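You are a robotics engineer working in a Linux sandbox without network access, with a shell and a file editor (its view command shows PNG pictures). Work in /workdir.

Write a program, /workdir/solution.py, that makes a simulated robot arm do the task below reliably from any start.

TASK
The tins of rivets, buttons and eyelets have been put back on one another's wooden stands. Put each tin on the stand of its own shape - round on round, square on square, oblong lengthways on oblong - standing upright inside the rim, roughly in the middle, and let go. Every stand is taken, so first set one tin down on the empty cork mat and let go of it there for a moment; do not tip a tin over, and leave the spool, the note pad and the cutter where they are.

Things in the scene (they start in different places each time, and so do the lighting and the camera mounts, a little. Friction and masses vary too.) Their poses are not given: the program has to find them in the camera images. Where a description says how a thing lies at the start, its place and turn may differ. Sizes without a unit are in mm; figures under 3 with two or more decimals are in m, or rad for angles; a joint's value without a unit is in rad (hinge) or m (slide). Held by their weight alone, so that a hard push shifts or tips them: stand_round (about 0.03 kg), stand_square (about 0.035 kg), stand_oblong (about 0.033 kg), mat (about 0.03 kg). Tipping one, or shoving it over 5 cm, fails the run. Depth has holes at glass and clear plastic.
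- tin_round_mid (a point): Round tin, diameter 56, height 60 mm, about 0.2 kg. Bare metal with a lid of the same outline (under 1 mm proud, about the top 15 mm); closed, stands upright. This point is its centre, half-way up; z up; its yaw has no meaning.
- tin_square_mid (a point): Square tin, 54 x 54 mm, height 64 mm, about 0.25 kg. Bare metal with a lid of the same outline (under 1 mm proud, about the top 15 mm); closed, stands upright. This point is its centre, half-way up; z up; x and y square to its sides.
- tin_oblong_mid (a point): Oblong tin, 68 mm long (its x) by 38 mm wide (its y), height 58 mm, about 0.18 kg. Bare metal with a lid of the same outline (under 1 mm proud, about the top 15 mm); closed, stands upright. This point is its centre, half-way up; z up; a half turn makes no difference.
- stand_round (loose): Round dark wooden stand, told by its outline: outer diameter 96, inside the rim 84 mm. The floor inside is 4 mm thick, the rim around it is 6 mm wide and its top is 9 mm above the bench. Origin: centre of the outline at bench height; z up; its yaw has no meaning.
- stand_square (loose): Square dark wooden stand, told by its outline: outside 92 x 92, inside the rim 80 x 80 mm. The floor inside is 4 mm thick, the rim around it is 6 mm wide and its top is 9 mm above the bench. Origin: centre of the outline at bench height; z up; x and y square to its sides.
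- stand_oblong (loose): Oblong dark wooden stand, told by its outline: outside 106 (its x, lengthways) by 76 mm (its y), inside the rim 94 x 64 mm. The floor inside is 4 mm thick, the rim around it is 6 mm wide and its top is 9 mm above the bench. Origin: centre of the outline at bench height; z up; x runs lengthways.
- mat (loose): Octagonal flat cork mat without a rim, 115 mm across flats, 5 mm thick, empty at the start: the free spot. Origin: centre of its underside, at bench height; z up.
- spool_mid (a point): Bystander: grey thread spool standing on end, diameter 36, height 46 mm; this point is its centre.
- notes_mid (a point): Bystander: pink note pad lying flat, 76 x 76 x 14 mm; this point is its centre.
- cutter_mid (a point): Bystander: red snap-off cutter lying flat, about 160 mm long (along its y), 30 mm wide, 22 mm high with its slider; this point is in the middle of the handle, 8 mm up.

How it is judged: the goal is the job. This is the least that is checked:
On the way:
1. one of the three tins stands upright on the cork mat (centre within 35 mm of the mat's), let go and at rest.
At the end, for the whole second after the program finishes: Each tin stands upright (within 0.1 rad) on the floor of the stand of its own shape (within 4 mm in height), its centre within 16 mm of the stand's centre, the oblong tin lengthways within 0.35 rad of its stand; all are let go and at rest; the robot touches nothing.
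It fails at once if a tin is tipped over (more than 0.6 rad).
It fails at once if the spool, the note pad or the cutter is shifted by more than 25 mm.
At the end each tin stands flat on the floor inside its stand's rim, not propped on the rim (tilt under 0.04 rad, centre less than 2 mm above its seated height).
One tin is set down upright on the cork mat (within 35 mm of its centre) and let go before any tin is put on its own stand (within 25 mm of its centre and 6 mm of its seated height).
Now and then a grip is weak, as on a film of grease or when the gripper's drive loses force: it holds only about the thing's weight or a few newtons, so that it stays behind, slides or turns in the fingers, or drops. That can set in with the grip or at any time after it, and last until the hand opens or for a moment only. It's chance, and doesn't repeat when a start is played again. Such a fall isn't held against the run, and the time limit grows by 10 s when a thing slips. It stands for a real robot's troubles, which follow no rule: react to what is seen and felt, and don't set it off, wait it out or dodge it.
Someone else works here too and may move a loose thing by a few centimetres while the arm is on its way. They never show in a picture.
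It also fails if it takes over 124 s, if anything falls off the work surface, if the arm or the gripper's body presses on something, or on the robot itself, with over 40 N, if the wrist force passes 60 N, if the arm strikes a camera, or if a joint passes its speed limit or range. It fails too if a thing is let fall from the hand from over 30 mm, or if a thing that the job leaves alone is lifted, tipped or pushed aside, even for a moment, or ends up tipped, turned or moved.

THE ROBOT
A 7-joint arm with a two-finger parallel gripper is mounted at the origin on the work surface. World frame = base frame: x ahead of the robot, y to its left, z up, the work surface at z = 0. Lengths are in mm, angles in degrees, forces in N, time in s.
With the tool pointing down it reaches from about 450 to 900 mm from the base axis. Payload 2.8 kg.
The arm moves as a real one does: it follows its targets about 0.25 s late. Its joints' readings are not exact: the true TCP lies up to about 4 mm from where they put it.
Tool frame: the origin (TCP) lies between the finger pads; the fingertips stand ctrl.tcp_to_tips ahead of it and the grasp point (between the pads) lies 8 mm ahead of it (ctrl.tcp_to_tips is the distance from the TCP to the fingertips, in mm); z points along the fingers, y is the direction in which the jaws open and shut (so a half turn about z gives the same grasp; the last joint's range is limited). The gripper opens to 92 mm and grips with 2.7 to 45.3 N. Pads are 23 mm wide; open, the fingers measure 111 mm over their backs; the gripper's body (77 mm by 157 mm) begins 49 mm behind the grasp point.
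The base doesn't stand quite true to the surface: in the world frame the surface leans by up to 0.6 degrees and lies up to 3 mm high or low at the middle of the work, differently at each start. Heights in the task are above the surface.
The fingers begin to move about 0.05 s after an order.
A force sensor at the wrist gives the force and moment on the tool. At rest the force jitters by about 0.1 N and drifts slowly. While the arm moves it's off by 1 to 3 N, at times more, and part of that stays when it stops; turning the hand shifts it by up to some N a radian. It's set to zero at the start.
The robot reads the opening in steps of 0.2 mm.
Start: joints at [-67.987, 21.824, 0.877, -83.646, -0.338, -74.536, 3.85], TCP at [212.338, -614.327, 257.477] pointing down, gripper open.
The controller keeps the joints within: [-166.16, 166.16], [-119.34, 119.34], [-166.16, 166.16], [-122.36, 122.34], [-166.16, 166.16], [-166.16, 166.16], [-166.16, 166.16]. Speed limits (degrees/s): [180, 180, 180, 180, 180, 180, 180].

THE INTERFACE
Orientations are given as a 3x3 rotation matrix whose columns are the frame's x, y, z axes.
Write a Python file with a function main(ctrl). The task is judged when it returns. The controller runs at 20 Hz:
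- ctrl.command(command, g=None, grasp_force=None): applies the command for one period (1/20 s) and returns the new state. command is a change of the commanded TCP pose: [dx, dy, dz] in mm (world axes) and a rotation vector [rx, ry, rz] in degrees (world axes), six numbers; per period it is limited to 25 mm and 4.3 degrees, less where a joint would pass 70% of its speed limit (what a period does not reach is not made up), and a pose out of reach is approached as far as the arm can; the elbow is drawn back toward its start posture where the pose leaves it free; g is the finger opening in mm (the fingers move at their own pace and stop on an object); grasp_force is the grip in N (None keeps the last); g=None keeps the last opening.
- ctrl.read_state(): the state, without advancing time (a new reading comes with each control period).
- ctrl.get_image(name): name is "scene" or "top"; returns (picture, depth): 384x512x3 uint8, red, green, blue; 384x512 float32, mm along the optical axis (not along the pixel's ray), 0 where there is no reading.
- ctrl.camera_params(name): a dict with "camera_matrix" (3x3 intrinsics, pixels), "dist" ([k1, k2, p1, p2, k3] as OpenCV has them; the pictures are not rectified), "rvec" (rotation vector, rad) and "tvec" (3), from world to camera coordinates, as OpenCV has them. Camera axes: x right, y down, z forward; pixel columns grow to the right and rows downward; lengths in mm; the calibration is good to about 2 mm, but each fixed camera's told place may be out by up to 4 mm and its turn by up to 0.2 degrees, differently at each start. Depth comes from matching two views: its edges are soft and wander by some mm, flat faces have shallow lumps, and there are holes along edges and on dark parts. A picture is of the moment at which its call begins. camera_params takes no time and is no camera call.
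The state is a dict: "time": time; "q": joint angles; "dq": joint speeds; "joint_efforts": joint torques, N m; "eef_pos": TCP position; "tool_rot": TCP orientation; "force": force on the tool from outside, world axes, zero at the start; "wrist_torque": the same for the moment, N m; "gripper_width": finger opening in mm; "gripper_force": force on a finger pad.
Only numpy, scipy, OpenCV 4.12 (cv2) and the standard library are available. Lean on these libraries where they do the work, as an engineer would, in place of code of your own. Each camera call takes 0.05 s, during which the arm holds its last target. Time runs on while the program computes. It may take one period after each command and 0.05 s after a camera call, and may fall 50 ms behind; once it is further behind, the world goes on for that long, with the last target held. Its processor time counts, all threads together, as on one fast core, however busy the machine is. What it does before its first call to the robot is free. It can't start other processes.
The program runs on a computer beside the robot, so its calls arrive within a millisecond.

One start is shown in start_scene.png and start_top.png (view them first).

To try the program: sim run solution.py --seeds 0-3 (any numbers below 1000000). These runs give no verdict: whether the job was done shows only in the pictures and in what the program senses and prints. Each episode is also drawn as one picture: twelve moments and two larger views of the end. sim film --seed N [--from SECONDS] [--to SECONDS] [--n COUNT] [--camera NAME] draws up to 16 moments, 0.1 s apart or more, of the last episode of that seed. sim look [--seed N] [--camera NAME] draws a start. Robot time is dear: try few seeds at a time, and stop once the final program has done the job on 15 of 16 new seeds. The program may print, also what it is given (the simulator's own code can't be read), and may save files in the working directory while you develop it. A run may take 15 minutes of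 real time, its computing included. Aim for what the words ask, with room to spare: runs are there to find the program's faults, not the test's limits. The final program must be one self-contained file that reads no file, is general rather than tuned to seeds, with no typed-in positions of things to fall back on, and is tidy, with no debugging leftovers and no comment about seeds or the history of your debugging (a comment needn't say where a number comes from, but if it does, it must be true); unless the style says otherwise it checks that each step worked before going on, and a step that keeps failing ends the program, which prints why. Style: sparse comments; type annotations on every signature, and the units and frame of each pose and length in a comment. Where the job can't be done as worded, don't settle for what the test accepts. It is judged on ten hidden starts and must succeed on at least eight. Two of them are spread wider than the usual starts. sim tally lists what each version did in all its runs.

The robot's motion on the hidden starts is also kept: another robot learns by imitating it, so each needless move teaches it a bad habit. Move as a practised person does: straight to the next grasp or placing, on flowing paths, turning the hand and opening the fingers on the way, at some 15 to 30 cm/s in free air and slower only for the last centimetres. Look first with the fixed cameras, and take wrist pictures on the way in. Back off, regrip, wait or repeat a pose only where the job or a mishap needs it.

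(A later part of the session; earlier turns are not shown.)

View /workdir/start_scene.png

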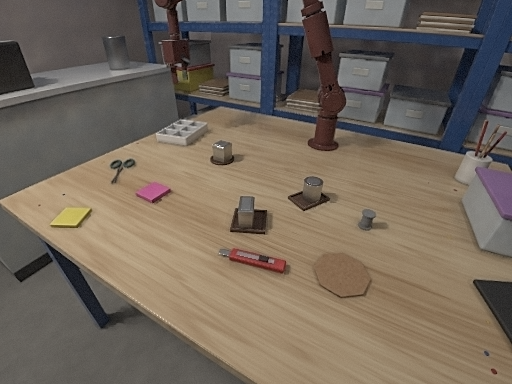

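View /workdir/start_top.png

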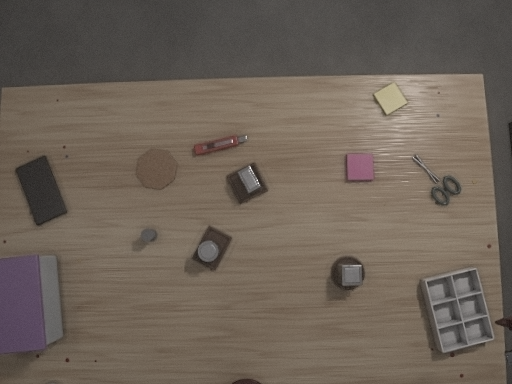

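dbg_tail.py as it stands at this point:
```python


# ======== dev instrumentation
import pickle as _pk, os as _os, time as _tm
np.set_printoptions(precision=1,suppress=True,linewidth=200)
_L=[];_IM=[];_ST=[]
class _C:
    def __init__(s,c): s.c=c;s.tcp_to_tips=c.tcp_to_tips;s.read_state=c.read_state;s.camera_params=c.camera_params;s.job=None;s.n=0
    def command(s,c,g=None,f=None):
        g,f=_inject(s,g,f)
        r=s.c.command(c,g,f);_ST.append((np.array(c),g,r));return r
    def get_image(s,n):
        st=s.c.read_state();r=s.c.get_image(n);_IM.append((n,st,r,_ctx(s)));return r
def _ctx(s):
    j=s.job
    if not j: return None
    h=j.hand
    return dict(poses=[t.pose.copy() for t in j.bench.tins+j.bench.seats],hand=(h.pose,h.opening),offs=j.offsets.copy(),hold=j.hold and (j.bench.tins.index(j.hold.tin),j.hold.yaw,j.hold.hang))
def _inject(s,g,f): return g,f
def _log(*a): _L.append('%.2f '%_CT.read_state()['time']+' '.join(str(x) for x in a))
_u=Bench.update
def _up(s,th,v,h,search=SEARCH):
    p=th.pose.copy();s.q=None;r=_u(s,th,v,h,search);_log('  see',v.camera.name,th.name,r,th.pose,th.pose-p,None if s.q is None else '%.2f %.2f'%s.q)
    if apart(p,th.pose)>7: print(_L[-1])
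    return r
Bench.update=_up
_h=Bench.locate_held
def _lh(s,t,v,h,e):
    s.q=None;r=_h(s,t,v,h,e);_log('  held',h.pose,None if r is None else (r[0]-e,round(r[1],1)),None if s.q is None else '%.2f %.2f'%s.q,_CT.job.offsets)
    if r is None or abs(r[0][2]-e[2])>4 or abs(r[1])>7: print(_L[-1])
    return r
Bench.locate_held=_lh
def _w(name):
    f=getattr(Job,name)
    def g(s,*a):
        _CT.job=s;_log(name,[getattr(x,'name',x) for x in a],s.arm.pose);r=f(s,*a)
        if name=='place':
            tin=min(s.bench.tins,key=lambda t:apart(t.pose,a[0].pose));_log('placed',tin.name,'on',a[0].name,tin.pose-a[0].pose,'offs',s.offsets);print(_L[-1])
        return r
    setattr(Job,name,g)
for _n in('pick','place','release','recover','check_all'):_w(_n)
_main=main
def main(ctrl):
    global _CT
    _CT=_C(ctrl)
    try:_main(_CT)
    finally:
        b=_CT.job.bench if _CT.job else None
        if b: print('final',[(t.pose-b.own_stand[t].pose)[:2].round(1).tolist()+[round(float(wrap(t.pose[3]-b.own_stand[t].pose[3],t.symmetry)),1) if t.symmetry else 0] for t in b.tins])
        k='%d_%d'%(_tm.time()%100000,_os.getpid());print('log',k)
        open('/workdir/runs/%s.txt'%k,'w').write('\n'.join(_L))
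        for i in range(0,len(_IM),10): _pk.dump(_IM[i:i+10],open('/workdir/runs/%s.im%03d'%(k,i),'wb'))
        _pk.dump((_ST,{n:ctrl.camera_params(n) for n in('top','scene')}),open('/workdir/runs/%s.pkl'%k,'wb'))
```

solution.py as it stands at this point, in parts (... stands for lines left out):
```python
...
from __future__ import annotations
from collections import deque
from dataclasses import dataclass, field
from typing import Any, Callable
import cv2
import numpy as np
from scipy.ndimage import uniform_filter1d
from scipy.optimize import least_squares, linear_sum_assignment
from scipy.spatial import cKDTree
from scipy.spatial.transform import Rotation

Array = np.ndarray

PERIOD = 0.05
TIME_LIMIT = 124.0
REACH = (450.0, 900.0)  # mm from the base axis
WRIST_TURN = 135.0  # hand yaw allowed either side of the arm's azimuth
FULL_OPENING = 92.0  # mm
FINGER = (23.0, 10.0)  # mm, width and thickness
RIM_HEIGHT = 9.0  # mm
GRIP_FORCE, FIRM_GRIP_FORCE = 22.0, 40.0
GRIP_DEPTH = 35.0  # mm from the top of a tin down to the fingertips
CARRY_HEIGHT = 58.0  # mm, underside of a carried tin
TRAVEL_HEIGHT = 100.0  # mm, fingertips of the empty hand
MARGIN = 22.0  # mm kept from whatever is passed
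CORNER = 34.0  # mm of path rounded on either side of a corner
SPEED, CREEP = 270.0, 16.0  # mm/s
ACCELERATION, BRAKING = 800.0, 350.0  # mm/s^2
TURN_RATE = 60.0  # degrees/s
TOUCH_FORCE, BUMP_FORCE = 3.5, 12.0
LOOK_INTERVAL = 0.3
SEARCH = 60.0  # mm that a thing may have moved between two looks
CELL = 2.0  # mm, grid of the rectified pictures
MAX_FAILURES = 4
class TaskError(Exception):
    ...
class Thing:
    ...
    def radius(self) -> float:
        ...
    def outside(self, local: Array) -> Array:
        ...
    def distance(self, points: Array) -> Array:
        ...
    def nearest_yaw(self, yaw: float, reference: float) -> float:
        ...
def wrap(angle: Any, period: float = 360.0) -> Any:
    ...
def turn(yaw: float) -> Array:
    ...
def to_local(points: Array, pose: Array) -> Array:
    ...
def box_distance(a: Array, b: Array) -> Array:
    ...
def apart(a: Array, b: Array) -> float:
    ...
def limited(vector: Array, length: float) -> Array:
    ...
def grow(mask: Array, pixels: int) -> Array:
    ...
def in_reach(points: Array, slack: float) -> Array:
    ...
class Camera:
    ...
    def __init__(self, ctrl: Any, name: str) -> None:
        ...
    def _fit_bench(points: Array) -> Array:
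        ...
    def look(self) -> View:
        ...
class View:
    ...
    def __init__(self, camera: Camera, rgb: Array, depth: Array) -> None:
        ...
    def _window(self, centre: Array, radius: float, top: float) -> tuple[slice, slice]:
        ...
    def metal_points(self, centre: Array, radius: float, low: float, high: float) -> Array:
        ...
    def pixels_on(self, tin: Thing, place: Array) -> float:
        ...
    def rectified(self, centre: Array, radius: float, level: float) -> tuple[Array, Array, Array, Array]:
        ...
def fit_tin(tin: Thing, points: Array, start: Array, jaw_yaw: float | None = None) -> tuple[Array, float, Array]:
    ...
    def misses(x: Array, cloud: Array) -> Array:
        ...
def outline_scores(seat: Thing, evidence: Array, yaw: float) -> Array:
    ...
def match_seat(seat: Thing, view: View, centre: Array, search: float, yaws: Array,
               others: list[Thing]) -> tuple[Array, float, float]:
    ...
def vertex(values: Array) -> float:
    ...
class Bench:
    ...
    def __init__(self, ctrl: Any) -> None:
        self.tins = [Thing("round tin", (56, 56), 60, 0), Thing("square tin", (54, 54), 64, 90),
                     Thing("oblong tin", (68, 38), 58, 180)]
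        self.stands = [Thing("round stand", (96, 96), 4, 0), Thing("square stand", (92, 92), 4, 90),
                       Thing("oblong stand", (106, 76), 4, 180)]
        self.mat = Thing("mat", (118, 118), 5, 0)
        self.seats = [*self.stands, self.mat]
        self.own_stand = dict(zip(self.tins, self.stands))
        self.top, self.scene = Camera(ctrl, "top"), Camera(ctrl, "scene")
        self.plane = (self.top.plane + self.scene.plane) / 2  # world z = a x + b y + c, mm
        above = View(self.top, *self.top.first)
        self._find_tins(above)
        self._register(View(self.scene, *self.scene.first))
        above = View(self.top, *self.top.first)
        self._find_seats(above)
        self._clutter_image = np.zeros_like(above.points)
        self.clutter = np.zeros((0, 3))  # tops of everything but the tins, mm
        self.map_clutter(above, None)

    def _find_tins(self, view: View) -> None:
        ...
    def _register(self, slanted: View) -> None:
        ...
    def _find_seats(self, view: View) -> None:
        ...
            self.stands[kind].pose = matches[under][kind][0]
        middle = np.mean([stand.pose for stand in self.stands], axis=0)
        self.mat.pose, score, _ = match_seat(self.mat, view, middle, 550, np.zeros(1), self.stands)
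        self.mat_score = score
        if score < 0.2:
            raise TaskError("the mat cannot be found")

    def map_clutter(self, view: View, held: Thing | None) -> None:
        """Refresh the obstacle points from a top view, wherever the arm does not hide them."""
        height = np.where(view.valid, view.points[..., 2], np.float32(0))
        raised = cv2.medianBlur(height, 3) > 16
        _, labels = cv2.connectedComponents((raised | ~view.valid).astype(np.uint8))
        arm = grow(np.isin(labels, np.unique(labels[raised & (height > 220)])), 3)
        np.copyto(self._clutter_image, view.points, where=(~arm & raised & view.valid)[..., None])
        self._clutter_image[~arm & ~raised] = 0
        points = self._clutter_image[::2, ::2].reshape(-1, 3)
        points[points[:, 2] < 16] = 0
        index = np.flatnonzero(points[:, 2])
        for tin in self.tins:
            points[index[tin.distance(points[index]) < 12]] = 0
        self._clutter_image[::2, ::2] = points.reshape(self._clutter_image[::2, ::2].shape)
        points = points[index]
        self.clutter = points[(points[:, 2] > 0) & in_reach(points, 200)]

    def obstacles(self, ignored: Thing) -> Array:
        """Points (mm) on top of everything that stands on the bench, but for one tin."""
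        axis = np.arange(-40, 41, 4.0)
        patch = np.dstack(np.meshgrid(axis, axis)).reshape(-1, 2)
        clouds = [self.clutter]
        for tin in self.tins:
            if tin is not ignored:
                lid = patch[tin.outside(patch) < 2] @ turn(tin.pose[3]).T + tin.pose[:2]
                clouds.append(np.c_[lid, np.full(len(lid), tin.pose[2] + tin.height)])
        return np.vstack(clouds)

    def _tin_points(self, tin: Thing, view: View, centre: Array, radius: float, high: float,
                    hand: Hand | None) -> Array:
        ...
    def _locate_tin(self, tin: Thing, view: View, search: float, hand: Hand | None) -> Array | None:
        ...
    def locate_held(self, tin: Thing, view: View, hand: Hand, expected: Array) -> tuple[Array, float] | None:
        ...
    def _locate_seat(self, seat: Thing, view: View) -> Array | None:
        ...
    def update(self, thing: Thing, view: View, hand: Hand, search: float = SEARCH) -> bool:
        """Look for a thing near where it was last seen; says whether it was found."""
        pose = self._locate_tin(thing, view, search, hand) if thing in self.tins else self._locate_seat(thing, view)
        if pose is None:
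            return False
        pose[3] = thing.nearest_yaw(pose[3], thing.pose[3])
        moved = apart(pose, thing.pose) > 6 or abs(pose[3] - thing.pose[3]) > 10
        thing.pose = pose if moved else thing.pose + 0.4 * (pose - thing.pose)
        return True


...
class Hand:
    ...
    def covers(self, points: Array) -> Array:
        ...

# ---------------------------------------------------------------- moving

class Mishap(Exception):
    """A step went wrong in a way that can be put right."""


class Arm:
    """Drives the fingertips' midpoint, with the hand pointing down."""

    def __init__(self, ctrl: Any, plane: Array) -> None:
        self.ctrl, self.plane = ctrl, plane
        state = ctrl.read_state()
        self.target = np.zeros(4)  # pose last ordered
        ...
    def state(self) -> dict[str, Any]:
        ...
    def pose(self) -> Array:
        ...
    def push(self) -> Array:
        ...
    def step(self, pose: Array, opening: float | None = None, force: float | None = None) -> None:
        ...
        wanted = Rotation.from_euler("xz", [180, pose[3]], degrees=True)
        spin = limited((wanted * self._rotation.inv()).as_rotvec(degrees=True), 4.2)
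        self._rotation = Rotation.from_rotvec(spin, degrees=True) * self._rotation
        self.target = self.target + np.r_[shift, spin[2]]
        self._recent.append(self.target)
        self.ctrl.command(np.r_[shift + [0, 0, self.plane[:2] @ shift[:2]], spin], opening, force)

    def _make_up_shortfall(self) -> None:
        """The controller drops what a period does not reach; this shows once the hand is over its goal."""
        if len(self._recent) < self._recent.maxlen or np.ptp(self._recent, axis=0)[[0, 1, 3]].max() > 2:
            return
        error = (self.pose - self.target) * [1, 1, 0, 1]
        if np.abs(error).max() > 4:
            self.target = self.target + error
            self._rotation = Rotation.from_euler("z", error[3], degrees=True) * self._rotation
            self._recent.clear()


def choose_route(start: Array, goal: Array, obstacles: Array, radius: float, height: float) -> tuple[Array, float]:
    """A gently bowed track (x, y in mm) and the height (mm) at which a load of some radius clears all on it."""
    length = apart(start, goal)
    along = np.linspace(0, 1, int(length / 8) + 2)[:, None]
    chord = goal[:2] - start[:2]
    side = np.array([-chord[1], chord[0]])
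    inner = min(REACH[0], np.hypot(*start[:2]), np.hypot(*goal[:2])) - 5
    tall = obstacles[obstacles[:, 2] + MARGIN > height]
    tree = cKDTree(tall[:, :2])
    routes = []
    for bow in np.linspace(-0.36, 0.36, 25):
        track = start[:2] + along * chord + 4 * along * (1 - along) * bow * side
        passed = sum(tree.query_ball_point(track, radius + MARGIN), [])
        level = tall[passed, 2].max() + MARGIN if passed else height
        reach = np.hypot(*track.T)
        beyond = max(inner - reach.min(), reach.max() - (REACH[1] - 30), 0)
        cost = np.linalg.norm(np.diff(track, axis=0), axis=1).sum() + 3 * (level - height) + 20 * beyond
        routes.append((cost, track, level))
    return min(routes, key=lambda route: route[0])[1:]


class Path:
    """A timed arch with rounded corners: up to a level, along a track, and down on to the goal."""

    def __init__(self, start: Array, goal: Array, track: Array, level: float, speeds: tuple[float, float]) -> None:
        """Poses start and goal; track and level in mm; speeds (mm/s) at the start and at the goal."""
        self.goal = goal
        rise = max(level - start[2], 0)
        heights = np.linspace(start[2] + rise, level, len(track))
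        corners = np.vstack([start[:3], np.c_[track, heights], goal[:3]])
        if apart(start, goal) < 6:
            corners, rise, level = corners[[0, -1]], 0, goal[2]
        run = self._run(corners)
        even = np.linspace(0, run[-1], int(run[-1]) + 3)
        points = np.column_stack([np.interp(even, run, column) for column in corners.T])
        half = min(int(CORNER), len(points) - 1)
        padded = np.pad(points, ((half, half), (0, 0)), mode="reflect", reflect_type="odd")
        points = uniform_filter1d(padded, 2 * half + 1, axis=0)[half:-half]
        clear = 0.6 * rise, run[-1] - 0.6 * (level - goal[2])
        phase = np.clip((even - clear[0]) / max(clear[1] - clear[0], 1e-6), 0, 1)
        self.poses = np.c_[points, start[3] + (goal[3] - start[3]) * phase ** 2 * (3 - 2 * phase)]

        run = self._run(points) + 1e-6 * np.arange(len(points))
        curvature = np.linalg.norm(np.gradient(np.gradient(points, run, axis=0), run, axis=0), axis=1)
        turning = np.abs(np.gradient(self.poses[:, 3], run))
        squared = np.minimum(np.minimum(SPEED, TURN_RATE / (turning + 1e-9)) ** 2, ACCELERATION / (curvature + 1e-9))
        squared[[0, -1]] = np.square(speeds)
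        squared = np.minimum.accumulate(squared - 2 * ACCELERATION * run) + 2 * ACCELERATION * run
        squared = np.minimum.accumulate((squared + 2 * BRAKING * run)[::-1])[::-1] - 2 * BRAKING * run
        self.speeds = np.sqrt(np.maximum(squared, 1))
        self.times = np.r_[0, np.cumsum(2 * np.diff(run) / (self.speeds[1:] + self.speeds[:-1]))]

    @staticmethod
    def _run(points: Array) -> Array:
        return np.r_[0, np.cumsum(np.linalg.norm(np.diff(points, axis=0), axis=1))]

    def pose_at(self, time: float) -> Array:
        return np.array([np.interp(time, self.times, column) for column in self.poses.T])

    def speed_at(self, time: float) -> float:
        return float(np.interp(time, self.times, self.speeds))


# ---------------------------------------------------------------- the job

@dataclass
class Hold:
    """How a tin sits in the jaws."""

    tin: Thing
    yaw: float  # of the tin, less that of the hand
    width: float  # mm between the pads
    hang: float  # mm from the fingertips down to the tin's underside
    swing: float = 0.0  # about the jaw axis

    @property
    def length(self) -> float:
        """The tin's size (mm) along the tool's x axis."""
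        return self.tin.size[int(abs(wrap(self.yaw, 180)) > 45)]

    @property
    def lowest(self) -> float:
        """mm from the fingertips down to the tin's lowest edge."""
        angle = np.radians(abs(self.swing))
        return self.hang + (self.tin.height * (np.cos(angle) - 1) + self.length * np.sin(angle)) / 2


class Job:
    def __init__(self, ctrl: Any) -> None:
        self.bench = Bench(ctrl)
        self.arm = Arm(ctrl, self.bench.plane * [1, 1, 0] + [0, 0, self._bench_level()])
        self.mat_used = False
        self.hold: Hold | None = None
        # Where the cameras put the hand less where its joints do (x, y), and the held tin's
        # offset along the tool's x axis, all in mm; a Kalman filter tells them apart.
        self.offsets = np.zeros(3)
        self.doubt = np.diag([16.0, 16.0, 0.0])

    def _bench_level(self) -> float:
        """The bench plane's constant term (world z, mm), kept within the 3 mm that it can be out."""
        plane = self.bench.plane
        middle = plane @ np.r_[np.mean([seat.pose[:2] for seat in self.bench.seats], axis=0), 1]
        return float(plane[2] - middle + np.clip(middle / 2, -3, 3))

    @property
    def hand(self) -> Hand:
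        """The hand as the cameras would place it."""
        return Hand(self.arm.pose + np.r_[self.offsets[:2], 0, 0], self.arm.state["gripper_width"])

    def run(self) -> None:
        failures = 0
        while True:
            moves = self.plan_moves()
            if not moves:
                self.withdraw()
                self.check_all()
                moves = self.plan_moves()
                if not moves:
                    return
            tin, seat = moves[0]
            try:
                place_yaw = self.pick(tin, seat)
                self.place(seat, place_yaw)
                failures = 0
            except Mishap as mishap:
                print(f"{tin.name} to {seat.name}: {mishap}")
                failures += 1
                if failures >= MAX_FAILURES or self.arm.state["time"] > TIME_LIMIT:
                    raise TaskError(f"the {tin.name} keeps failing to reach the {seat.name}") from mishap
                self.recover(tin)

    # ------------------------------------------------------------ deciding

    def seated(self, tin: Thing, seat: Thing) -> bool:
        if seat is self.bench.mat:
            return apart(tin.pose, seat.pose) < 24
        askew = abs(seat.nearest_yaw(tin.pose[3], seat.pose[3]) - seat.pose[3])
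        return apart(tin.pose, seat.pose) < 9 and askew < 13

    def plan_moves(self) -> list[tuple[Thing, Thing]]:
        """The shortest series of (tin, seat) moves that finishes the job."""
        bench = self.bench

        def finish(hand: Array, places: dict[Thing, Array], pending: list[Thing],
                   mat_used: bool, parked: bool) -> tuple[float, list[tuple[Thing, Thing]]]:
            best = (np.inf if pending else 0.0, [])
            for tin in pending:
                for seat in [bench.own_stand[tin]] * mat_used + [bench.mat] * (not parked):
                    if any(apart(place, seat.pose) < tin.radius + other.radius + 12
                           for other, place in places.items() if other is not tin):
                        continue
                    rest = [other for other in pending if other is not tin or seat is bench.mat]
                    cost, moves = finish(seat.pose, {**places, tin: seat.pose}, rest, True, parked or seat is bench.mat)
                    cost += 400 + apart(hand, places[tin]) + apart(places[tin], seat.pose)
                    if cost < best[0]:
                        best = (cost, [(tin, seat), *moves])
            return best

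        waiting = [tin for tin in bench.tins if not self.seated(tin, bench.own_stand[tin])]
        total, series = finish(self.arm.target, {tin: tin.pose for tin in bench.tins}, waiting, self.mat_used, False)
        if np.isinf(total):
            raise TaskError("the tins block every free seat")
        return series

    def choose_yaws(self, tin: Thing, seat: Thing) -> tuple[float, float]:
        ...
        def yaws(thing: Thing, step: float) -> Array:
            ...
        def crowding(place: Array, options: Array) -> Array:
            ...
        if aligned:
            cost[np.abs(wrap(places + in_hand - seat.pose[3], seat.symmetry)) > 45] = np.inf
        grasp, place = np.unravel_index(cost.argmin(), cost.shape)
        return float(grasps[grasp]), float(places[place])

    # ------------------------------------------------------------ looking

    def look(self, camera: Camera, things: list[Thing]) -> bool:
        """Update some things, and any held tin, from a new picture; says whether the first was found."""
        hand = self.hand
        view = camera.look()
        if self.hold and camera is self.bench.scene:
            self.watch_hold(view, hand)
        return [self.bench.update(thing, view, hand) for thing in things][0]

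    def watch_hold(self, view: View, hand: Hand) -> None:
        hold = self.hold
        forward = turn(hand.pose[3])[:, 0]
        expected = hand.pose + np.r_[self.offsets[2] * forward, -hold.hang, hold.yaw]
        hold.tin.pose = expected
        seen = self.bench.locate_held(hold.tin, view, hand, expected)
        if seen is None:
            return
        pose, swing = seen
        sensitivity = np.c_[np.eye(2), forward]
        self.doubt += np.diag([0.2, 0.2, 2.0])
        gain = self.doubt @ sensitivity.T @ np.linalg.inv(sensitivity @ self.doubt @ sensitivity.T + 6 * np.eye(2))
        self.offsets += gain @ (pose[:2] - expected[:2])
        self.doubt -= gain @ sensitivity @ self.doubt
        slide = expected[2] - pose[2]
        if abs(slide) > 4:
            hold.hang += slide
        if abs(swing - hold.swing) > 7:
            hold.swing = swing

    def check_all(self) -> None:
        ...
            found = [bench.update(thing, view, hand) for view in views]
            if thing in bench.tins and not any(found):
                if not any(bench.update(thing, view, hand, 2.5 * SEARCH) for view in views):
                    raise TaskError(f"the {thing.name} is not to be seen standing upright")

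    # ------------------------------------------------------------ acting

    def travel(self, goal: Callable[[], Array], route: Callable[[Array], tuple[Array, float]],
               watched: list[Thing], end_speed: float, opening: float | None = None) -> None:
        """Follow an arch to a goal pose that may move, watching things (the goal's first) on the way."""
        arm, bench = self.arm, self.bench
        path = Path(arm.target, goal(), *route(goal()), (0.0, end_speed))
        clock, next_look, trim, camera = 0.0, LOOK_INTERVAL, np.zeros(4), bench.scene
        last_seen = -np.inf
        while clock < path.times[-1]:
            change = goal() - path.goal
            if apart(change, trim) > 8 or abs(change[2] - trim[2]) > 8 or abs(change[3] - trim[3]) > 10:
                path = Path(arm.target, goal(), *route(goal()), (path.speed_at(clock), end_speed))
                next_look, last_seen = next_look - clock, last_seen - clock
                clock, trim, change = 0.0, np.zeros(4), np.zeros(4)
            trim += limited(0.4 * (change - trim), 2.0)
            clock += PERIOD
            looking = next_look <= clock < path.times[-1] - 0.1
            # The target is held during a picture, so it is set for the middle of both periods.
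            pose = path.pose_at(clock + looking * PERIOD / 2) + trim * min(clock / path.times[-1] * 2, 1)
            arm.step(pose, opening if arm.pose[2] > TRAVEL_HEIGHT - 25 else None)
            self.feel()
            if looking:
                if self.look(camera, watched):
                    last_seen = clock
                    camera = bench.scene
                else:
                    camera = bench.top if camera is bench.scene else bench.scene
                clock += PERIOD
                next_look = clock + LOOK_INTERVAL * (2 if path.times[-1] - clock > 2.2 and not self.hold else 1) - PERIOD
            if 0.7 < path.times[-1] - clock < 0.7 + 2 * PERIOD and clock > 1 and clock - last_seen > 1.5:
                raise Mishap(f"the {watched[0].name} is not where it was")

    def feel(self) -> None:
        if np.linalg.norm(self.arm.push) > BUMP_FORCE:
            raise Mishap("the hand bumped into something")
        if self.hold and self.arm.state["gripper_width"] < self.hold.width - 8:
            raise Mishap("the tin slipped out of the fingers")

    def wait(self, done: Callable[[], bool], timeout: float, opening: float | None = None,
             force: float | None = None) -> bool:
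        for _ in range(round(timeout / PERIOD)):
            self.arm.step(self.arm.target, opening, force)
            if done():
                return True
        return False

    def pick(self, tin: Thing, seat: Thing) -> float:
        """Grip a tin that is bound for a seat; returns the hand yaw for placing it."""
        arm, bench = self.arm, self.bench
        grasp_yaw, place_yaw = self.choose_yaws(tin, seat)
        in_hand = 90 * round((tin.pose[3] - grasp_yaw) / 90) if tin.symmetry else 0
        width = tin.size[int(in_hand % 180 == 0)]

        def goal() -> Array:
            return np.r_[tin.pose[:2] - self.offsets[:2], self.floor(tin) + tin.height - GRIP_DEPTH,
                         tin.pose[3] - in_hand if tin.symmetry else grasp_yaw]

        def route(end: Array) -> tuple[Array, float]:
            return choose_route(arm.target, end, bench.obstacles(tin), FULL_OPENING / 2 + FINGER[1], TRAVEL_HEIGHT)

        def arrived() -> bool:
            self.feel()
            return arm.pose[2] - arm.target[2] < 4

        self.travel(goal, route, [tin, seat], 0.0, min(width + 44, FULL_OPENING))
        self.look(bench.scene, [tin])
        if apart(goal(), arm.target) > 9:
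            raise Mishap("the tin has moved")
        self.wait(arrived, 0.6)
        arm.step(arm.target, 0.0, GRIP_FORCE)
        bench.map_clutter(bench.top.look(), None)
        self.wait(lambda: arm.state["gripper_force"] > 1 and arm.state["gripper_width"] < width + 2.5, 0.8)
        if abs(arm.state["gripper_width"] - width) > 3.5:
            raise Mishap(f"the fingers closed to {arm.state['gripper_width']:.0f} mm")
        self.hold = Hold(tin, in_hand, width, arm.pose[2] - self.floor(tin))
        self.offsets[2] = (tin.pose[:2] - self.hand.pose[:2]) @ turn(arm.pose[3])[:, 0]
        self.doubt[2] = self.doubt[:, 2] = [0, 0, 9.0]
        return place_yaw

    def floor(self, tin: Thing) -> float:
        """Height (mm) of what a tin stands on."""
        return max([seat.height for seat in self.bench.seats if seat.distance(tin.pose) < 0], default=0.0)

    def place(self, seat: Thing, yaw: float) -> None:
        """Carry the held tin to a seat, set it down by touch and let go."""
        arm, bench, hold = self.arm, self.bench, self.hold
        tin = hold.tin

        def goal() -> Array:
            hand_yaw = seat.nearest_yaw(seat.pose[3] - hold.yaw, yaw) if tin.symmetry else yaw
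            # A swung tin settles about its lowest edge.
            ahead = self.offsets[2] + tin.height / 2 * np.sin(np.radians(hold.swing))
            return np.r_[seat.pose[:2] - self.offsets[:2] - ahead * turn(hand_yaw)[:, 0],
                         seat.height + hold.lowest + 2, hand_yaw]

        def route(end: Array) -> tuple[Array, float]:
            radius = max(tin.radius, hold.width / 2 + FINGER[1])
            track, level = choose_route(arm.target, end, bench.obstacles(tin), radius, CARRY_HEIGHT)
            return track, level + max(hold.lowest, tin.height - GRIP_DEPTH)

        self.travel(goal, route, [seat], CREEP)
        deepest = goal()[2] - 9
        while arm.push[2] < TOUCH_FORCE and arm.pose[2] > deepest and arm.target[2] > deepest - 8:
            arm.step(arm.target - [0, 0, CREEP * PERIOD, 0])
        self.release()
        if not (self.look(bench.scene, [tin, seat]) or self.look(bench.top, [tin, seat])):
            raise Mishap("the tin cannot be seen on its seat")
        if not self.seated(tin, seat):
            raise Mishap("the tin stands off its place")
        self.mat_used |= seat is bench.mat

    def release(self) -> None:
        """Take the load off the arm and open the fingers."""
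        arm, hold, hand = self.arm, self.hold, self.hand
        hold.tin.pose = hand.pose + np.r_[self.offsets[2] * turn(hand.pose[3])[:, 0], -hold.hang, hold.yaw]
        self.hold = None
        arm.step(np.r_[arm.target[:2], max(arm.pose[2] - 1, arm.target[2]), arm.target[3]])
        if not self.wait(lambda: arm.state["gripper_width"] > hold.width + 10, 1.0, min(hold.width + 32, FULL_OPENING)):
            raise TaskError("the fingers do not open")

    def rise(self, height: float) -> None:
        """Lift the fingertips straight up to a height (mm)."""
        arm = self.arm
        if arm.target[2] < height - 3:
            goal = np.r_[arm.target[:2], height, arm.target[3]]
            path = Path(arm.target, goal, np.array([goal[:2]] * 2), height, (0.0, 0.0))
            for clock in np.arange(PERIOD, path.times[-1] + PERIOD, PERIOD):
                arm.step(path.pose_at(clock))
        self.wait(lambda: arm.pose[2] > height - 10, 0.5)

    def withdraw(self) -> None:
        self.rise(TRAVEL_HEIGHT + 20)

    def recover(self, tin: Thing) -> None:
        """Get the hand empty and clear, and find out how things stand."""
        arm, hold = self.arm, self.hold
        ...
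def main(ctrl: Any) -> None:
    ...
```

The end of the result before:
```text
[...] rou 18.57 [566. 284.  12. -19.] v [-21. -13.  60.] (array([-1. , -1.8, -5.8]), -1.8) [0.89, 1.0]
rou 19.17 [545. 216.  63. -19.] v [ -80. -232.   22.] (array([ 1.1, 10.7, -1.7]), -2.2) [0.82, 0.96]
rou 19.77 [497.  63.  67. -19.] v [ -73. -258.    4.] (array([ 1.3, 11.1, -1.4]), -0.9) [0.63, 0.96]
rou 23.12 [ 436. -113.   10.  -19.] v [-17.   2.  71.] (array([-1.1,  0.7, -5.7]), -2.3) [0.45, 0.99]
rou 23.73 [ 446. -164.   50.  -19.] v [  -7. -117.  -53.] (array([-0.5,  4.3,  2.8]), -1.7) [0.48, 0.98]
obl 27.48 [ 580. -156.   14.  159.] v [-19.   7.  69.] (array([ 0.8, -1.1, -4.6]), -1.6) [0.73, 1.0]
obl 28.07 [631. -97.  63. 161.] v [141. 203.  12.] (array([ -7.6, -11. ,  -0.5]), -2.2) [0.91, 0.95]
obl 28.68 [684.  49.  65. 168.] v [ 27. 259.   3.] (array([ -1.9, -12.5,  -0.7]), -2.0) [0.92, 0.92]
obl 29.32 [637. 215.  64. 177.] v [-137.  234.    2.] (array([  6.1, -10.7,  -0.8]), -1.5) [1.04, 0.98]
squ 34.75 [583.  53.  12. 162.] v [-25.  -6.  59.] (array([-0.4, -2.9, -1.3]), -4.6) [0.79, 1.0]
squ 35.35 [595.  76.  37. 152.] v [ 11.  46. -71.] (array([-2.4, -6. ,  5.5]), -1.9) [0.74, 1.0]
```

```bash
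cd /workdir; python3 - <<'E'
s=open('dbg_tail.py').read()
s=s.replace("st=s.c.read_state();r=s.c.get_image(n);_IM.append((n,st,r,_ctx(s)))","st=s.c.read_state();c=_ctx(s);r=s.c.get_image(n);_IM.append((n,st,r,c))")
s=s.replace("if r is None or abs(r[0][2]-e[2])>4 or abs(r[1])>7","if r is not None and (abs(r[0][2]-e[2])>4 or abs(r[1])>7)")
s=s.replace("    if apart(p,th.pose)>7","    if apart(p,th.pose)>6")
open('dbg_tail.py','w').write(s)
s=open('solution.py').read()
def rep(a,b):
    global s
    assert s.count(a)==1,a
    s=s.replace(a,b)
def span(a,b,new):
    global s
    i=s.index(a);j=s.index(b,i);s=s[:i]+new+s[j:]
rep('''        self._clutter_image = np.zeros_like(above.points)
''','''        self.changes = 0  # how often a thing has been seen to have moved
        self._clutter_image = np.zeros_like(above.points[::2, ::2])
''')
rep("self.map_clutter(above, None)","self.map_clutter(above)")
rep("bench.map_clutter(bench.top.look(), None)","bench.map_clutter(bench.top.look())")
span("    def map_clutter","    def obstacles",'''    def map_clutter(self, view: View) -> None:
        """Refresh the obstacle points from a top view, wherever the arm does not hide them."""
        height = cv2.medianBlur(np.where(view.valid, view.points[..., 2], np.float32(0)), 3)
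        raised = height > 16
        _, labels = cv2.connectedComponents((raised | ~view.valid).astype(np.uint8))
        open_view = ~grow(np.isin(labels, np.unique(labels[height > 220])), 3)[::2, ::2]
        image = self._clutter_image
        image[open_view] = (view.points[::2, ::2] * (raised & view.valid)[::2, ::2, None])[open_view]
        kept = (image[..., 2] > 0) & in_reach(image, 200)
        kept[kept] = np.min([tin.distance(image[kept]) for tin in self.tins], axis=0) > 14
        image[~kept] = 0
        self.clutter = image[kept]

''')
rep('''        thing.pose = pose if moved else thing.pose + 0.4 * (pose - thing.pose)
        return True
''','''        if moved and thing in self.tins:
            for seat in self.seats:
                if seat.distance(thing.pose) < 0:
                    self.update(seat, view, hand)
        self.changes += moved
        thing.pose = pose if moved else thing.pose + 0.4 * (pose - thing.pose)
        return True
''')
span("    def run(self)","    # ------------------------------------------------------------ deciding",'''    def run(self) -> None:
        failures = 0
        while move := self.next_move():
            tin, seat = move
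            try:
                self.place(seat, self.pick(tin, seat))
                failures = 0
            except Mishap as mishap:
                print(f"{tin.name} to {seat.name}: {mishap}")
                failures += 1
                if failures >= MAX_FAILURES:
                    raise TaskError(f"the {tin.name} keeps failing to reach the {seat.name}") from mishap
                self.recover()

''')
rep('''    def plan_moves(self)''','''    def next_move(self) -> tuple[Thing, Thing] | None:
        """The tin to move and its seat; None once the hand is clear and the job is seen to be done."""
        moves = self.plan_moves()
        if not moves:
            self.rise(TRAVEL_HEIGHT + 20)
            self.check_all()
            moves = self.plan_moves()
        if moves and self.arm.state["time"] > TIME_LIMIT + SLIP_ALLOWANCE * self.slips:
            raise TaskError("time has run out")
        return moves[0] if moves else None

    def plan_moves(self)''')
rep("TIME_LIMIT = 124.0","TIME_LIMIT, SLIP_ALLOWANCE = 124.0, 10.0")
rep("        self.mat_used = False\n","        self.mat_used = False\n        self.slips = 0\n")
rep('''        waiting = [tin''','''        self.mat_used |= any(self.seated(tin, bench.mat) for tin in bench.tins)
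        waiting = [tin''')
span("    def look(self, camera","    def watch_hold",'''    def look(self, camera: Camera, things: list[Thing]) -> bool:
        """Update some things, and all the tins, from a new picture; says whether the first thing was found."""
        hand, held = self.hand, self.hold.tin if self.hold else None
        view = camera.look()
        if held and camera is self.bench.scene:
            self.watch_hold(view, hand)
        others = [tin for tin in self.bench.tins if tin is not held and tin not in things]
        return [self.bench.update(thing, view, hand) for thing in things + others][0]

''')
rep('''        if abs(slide) > 4:
            hold.hang += slide
        if abs(swing - hold.swing) > 7:
            hold.swing = swing
''','''        if abs(slide) > 4.5 or abs(swing - hold.swing) > 8:
            hold.hang, hold.swing, hold.force = hold.hang + slide, swing, FIRM_GRIP_FORCE
''')
rep("    swing: float = 0.0  # about the jaw axis\n","    swing: float = 0.0  # about the jaw axis\n    force: float = GRIP_FORCE\n")
span("    def travel(","    def wait(",'''    def travel(self, goal: Callable[[], Array], route: Callable[[Array], tuple[Array, float]],
               watched: list[Thing], opening: float | None = None) -> None:
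        """Follow an arch to a goal pose that may move, watching things (the goal's first) on the way."""
        arm, bench = self.arm, self.bench
        end_speed = CREEP if self.hold else 0.0
        path = Path(arm.target, goal(), *route(goal()), (0.0, end_speed))
        clock, since_look, misses, trim, changes = 0.0, 0.0, 0, np.zeros(4), bench.changes
        while clock < path.times[-1]:
            change = goal() - path.goal
            under_way = apart(arm.target, path.goal) > 2 * CORNER
            if (np.abs(change - trim) > [7, 7, 8, 10]).any() or (bench.changes > changes and under_way):
                path = Path(arm.target, goal(), *route(goal()), (path.speed_at(clock), end_speed))
                clock, trim, change, changes = 0.0, np.zeros(4), np.zeros(4), bench.changes
            if misses >= 3 and not under_way and not self.hold:
                raise Mishap(f"the {watched[0].name} is not where it was")
            trim += limited(0.4 * (change - trim), 2.0)
            clock += PERIOD
            since_look += PERIOD
            remaining = path.times[-1] - clock
            interval = LOOK_INTERVAL * (2 if remaining > 2 and not self.hold else 1)
            looking = since_look > interval - PERIOD / 2 and remaining > 0.1
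            # The target is held during a picture, so it is set for the middle of both periods.
            pose = path.pose_at(clock + looking * PERIOD / 2) + trim * min(2 * clock / path.times[-1], 1)
            arm.step(pose, opening if arm.pose[2] > TRAVEL_HEIGHT - 25 else None, self.hold and self.hold.force)
            self.feel()
            if looking:
                misses = 0 if self.look(bench.top if misses % 3 == 1 else bench.scene, watched) else misses + 1
                clock += PERIOD
                since_look = PERIOD

    def feel(self) -> None:
        if np.linalg.norm(self.arm.push) > BUMP_FORCE:
            self.arm.give_way()
            raise Bump("the hand bumped into something")
        if self.hold and self.arm.state["gripper_width"] < self.hold.width - 8:
            self.hold.tin.pose[:2] = self.hand.pose[:2]
            self.hold = None
            self.slips += 1
            raise Mishap("the tin slipped out of the fingers")

''')
rep('''class Arm:''','''class Bump(Mishap):
    """The hand or its load met something too early."""


class Arm:''')
rep('''    def _make_up_shortfall(self)''','''    def give_way(self) -> None:
        """Take the target back to where the arm is, so that it stops pushing."""
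        here = self.pose
        while np.linalg.norm(here[:3] - self.target[:3]) > 5:
            self.step(here)

    def _make_up_shortfall(self)''')
rep("[tin, seat], 0.0, min(width","[tin, seat], min(width")
span("        def route(end: Array) -> tuple[Array, float]:\n            radius","    def release(",'''        def route(end: Array) -> tuple[Array, float]:
            radius = max(tin.radius, hold.width / 2 + FINGER[1])
            sag = max(hold.lowest - gripped, 0)
            track, level = choose_route(arm.target, end, bench.obstacles(tin), radius, CARRY_HEIGHT - min(sag, 25))
            return track, level + gripped + sag

        for _ in range(MAX_FAILURES):
            try:
                self.travel(goal, route, [seat])
                self.touch_down(goal()[2], seat.height + min(gripped, hold.lowest) - 7)
                break
            except Bump:
                # Over the seat, that is the touch-down of a tin that has slid unseen.
                if apart(arm.pose, goal()) < 8 and arm.pose[2] < seat.height + tin.height:
                    break
                self.rise(arm.pose[2] + 30)
                bench.map_clutter(bench.top.look())
        else:
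            raise TaskError(f"the way to the {seat.name} is blocked")
        self.release()
        self.look(bench.scene, [tin, seat])
        if not self.seated(tin, seat):
            raise Mishap("the tin stands off its place")

    def touch_down(self, expected: float, deepest: float) -> None:
        """Creep down until the seat takes the load; both are heights (mm) of the fingertips."""
        arm = self.arm
        while arm.pose[2] > deepest and arm.target[2] > deepest - 8:
            if arm.push[2] > (TOUCH_FORCE if arm.pose[2] < expected + 4 else 2 * TOUCH_FORCE):
                return
            arm.step(arm.target - [0, 0, CREEP * PERIOD, 0])

''')
rep('''        tin = hold.tin

''','''        tin, gripped = hold.tin, hold.hang

''')
span("    def withdraw","def main(",'''    def recover(self) -> None:
        """Open the empty hand, lift it clear and find out how things stand."""
        self.arm.step(self.arm.target, FULL_OPENING)
        self.rise(TRAVEL_HEIGHT)
        self.wait(lambda: np.abs(self.arm.pose - self.arm.target).max() < 4, 0.4)
        self.check_all()


''')
open('solution.py','w').write(s)
E
rm runs/*; cat solution.py dbg_tail.py > dbg.py; sim run dbg.py --seeds 4,6,7,8
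```

```text
seed 4: ran (27.2 s, 0.65 s of it while the program computed)
  peaks (forces smoothed over 0.04 s; joint_speed as a share of its limit): {'wrist_N': 9.24, 'joint_speed': 0.2}
  printed:
    7.55 placed oblong tin on mat [ -0.2  -0.4   5.6 159. ] offs [-0.7 -1.9  2.3]
    12.60 placed square tin on square stand [-0.8 -0.9  4.6 90.8] offs [-0.7 -1.9 -0.2]
    18.75 placed round tin on round stand [ -0.5   0.1   4.6 -12.9] offs [-0.9 -1.6 -0.8]
    24.75 placed oblong tin on oblong stand [ -1.1  -1.9   4.2 180.7] offs [-0.9 -0.6  0.3]
    Every tin stands on its own stand.
    final [[-0.7, 0.0, 0], [-0.5, -0.9, 0.7], [-1.0, -2.1, 1.6]]
    log 15828_17563
seed 6: ran (25.66 s, 0.56 s of it while the program computed)
  peaks (forces smoothed over 0.04 s; joint_speed as a share of its limit): {'wrist_N': 5.75, 'joint_speed': 0.24}
  printed:
    7.33   see scene oblong tin True [ 423.8 -288.1    6.2  258.5] [ 12.7 -16.5   1.7  88.1] 0.22 0.04
    7.33 placed oblong tin on mat [ 12.3 -16.9   6.2 258.5] offs [-0.5 -0.8  1.5]
    7.68   see scene oblong tin True [ 411.8 -270.8    5.7  169.4] [-11.9  17.3  -0.5 -89.1] 0.23 0.04
    12.18   see scene oblong tin True [ 426.4 -267.2    5.9   90.2] [ 14.6   3.7   0.  -80.4] 0.11 0.02
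    12.18 placed square tin on square stand [-0.2 -0.5  4.4  0.2] offs [-0.7 -0.5 -0.7]
    12.53   see scene oblong tin True [ 411.8 -271.     5.9  170.6] [-14.6  -3.8  -0.   80.4] 0.13 0.03
    17.08 placed round tin on round stand [-0.1  0.9  3.9 -4.2] offs [-0.7 -0.8  0.6]
    23.08 placed oblong tin on oblong stand [ -0.8  -0.7   4.8 180.4] offs [-0.8 -0.2 -0.5]
    Every tin stands on its own stand.
    final [[0.1, 0.1, 0], [-0.5, -0.6, -0.4], [-1.1, 0.2, 0.2]]
    log 15827_17564
seed 7: ran (27.85 s, 0.4 s of it while the program computed)
  peaks (forces smoothed over 0.04 s; joint_speed as a share of its limit): {'wrist_N': 7.87, 'joint_speed': 0.47}
  printed:
    7.75 placed round tin on mat [ -0.2   0.3   5.2 -70.7] offs [-4.7 -1.3  1.3]
    13.95 placed oblong tin on oblong stand [   2.9   -0.8    4.6 -180.2] offs [-4.8 -0.8  2.7]
    19.20   see scene oblong tin True [ 572.5 -261.4    5.4  -91.2] [ 14.3   0.4  -0.1 -80.4] 0.26 0.04
    19.20 placed square tin on square stand [  2.6  -0.6   4.6 180.2] offs [-4.9 -0.8 -2.3]
    19.85   see scene oblong tin True [ 569.4 -278.9    5.1 -102.3] [ -3.1 -17.5  -0.2 -11.1] 0.41 0.05
    20.15   see scene oblong tin True [ 558.2 -261.9    5.1 -191.3] [-11.3  17.   -0.  -89. ] 0.54 0.08
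    25.35 placed round tin on round stand [ 1.5  1.5  4.5 24.2] offs [-5.  -0.7 -2.1]
    Every tin stands on its own stand.
    final [[2.4, 1.9, 0], [2.8, -0.7, -0.9], [3.0, -1.5, 2.1]]
    log 15831_17562
seed 8: ran (26.99 s, 0.54 s of it while the program computed)
  peaks (forces smoothed over 0.04 s; joint_speed as a share of its limit): {'wrist_N': 10.26, 'joint_speed': 0.23}; upsets: ['mat was moved 16 mm at 2.1 s']
  printed:
    2.37   see scene mat True [ 372.1 -267.8    0.     0. ] [ 7.3 11.8  0.   0. ] 0.69 0.13
    6.97 placed oblong tin on mat [  0.7  -0.8   5.6 174.2] offs [ 0.1 -0.4  1.3]
    12.32 placed square tin on square stand [-0.3 -1.3  4.4 89.7] offs [-0.1 -1.2 -0.5]
    17.62 placed round tin on round stand [ 0.5 -1.2  4.3 -1.2] offs [-0.2 -1.2 -0.7]
    24.52 placed oblong tin on oblong stand [-0.7 -0.2  4.9 -0.2] offs [-0.2 -1.  -0.2]
    Every tin stands on its own stand.
    final [[1.5, -1.3, 0], [-0.1, -1.7, 1.0], [-0.3, 0.5, -1.0]]
    log 15842_17566
seed 4 drawn, picture: /workdir/pics/film_13_4.png
seed 6 drawn, picture: /workdir/pics/film_13_6.png
seed 7 drawn, picture: /workdir/pics/film_13_7.png
seed 8 drawn, picture: /workdir/pics/film_13_8.png
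4 run
```

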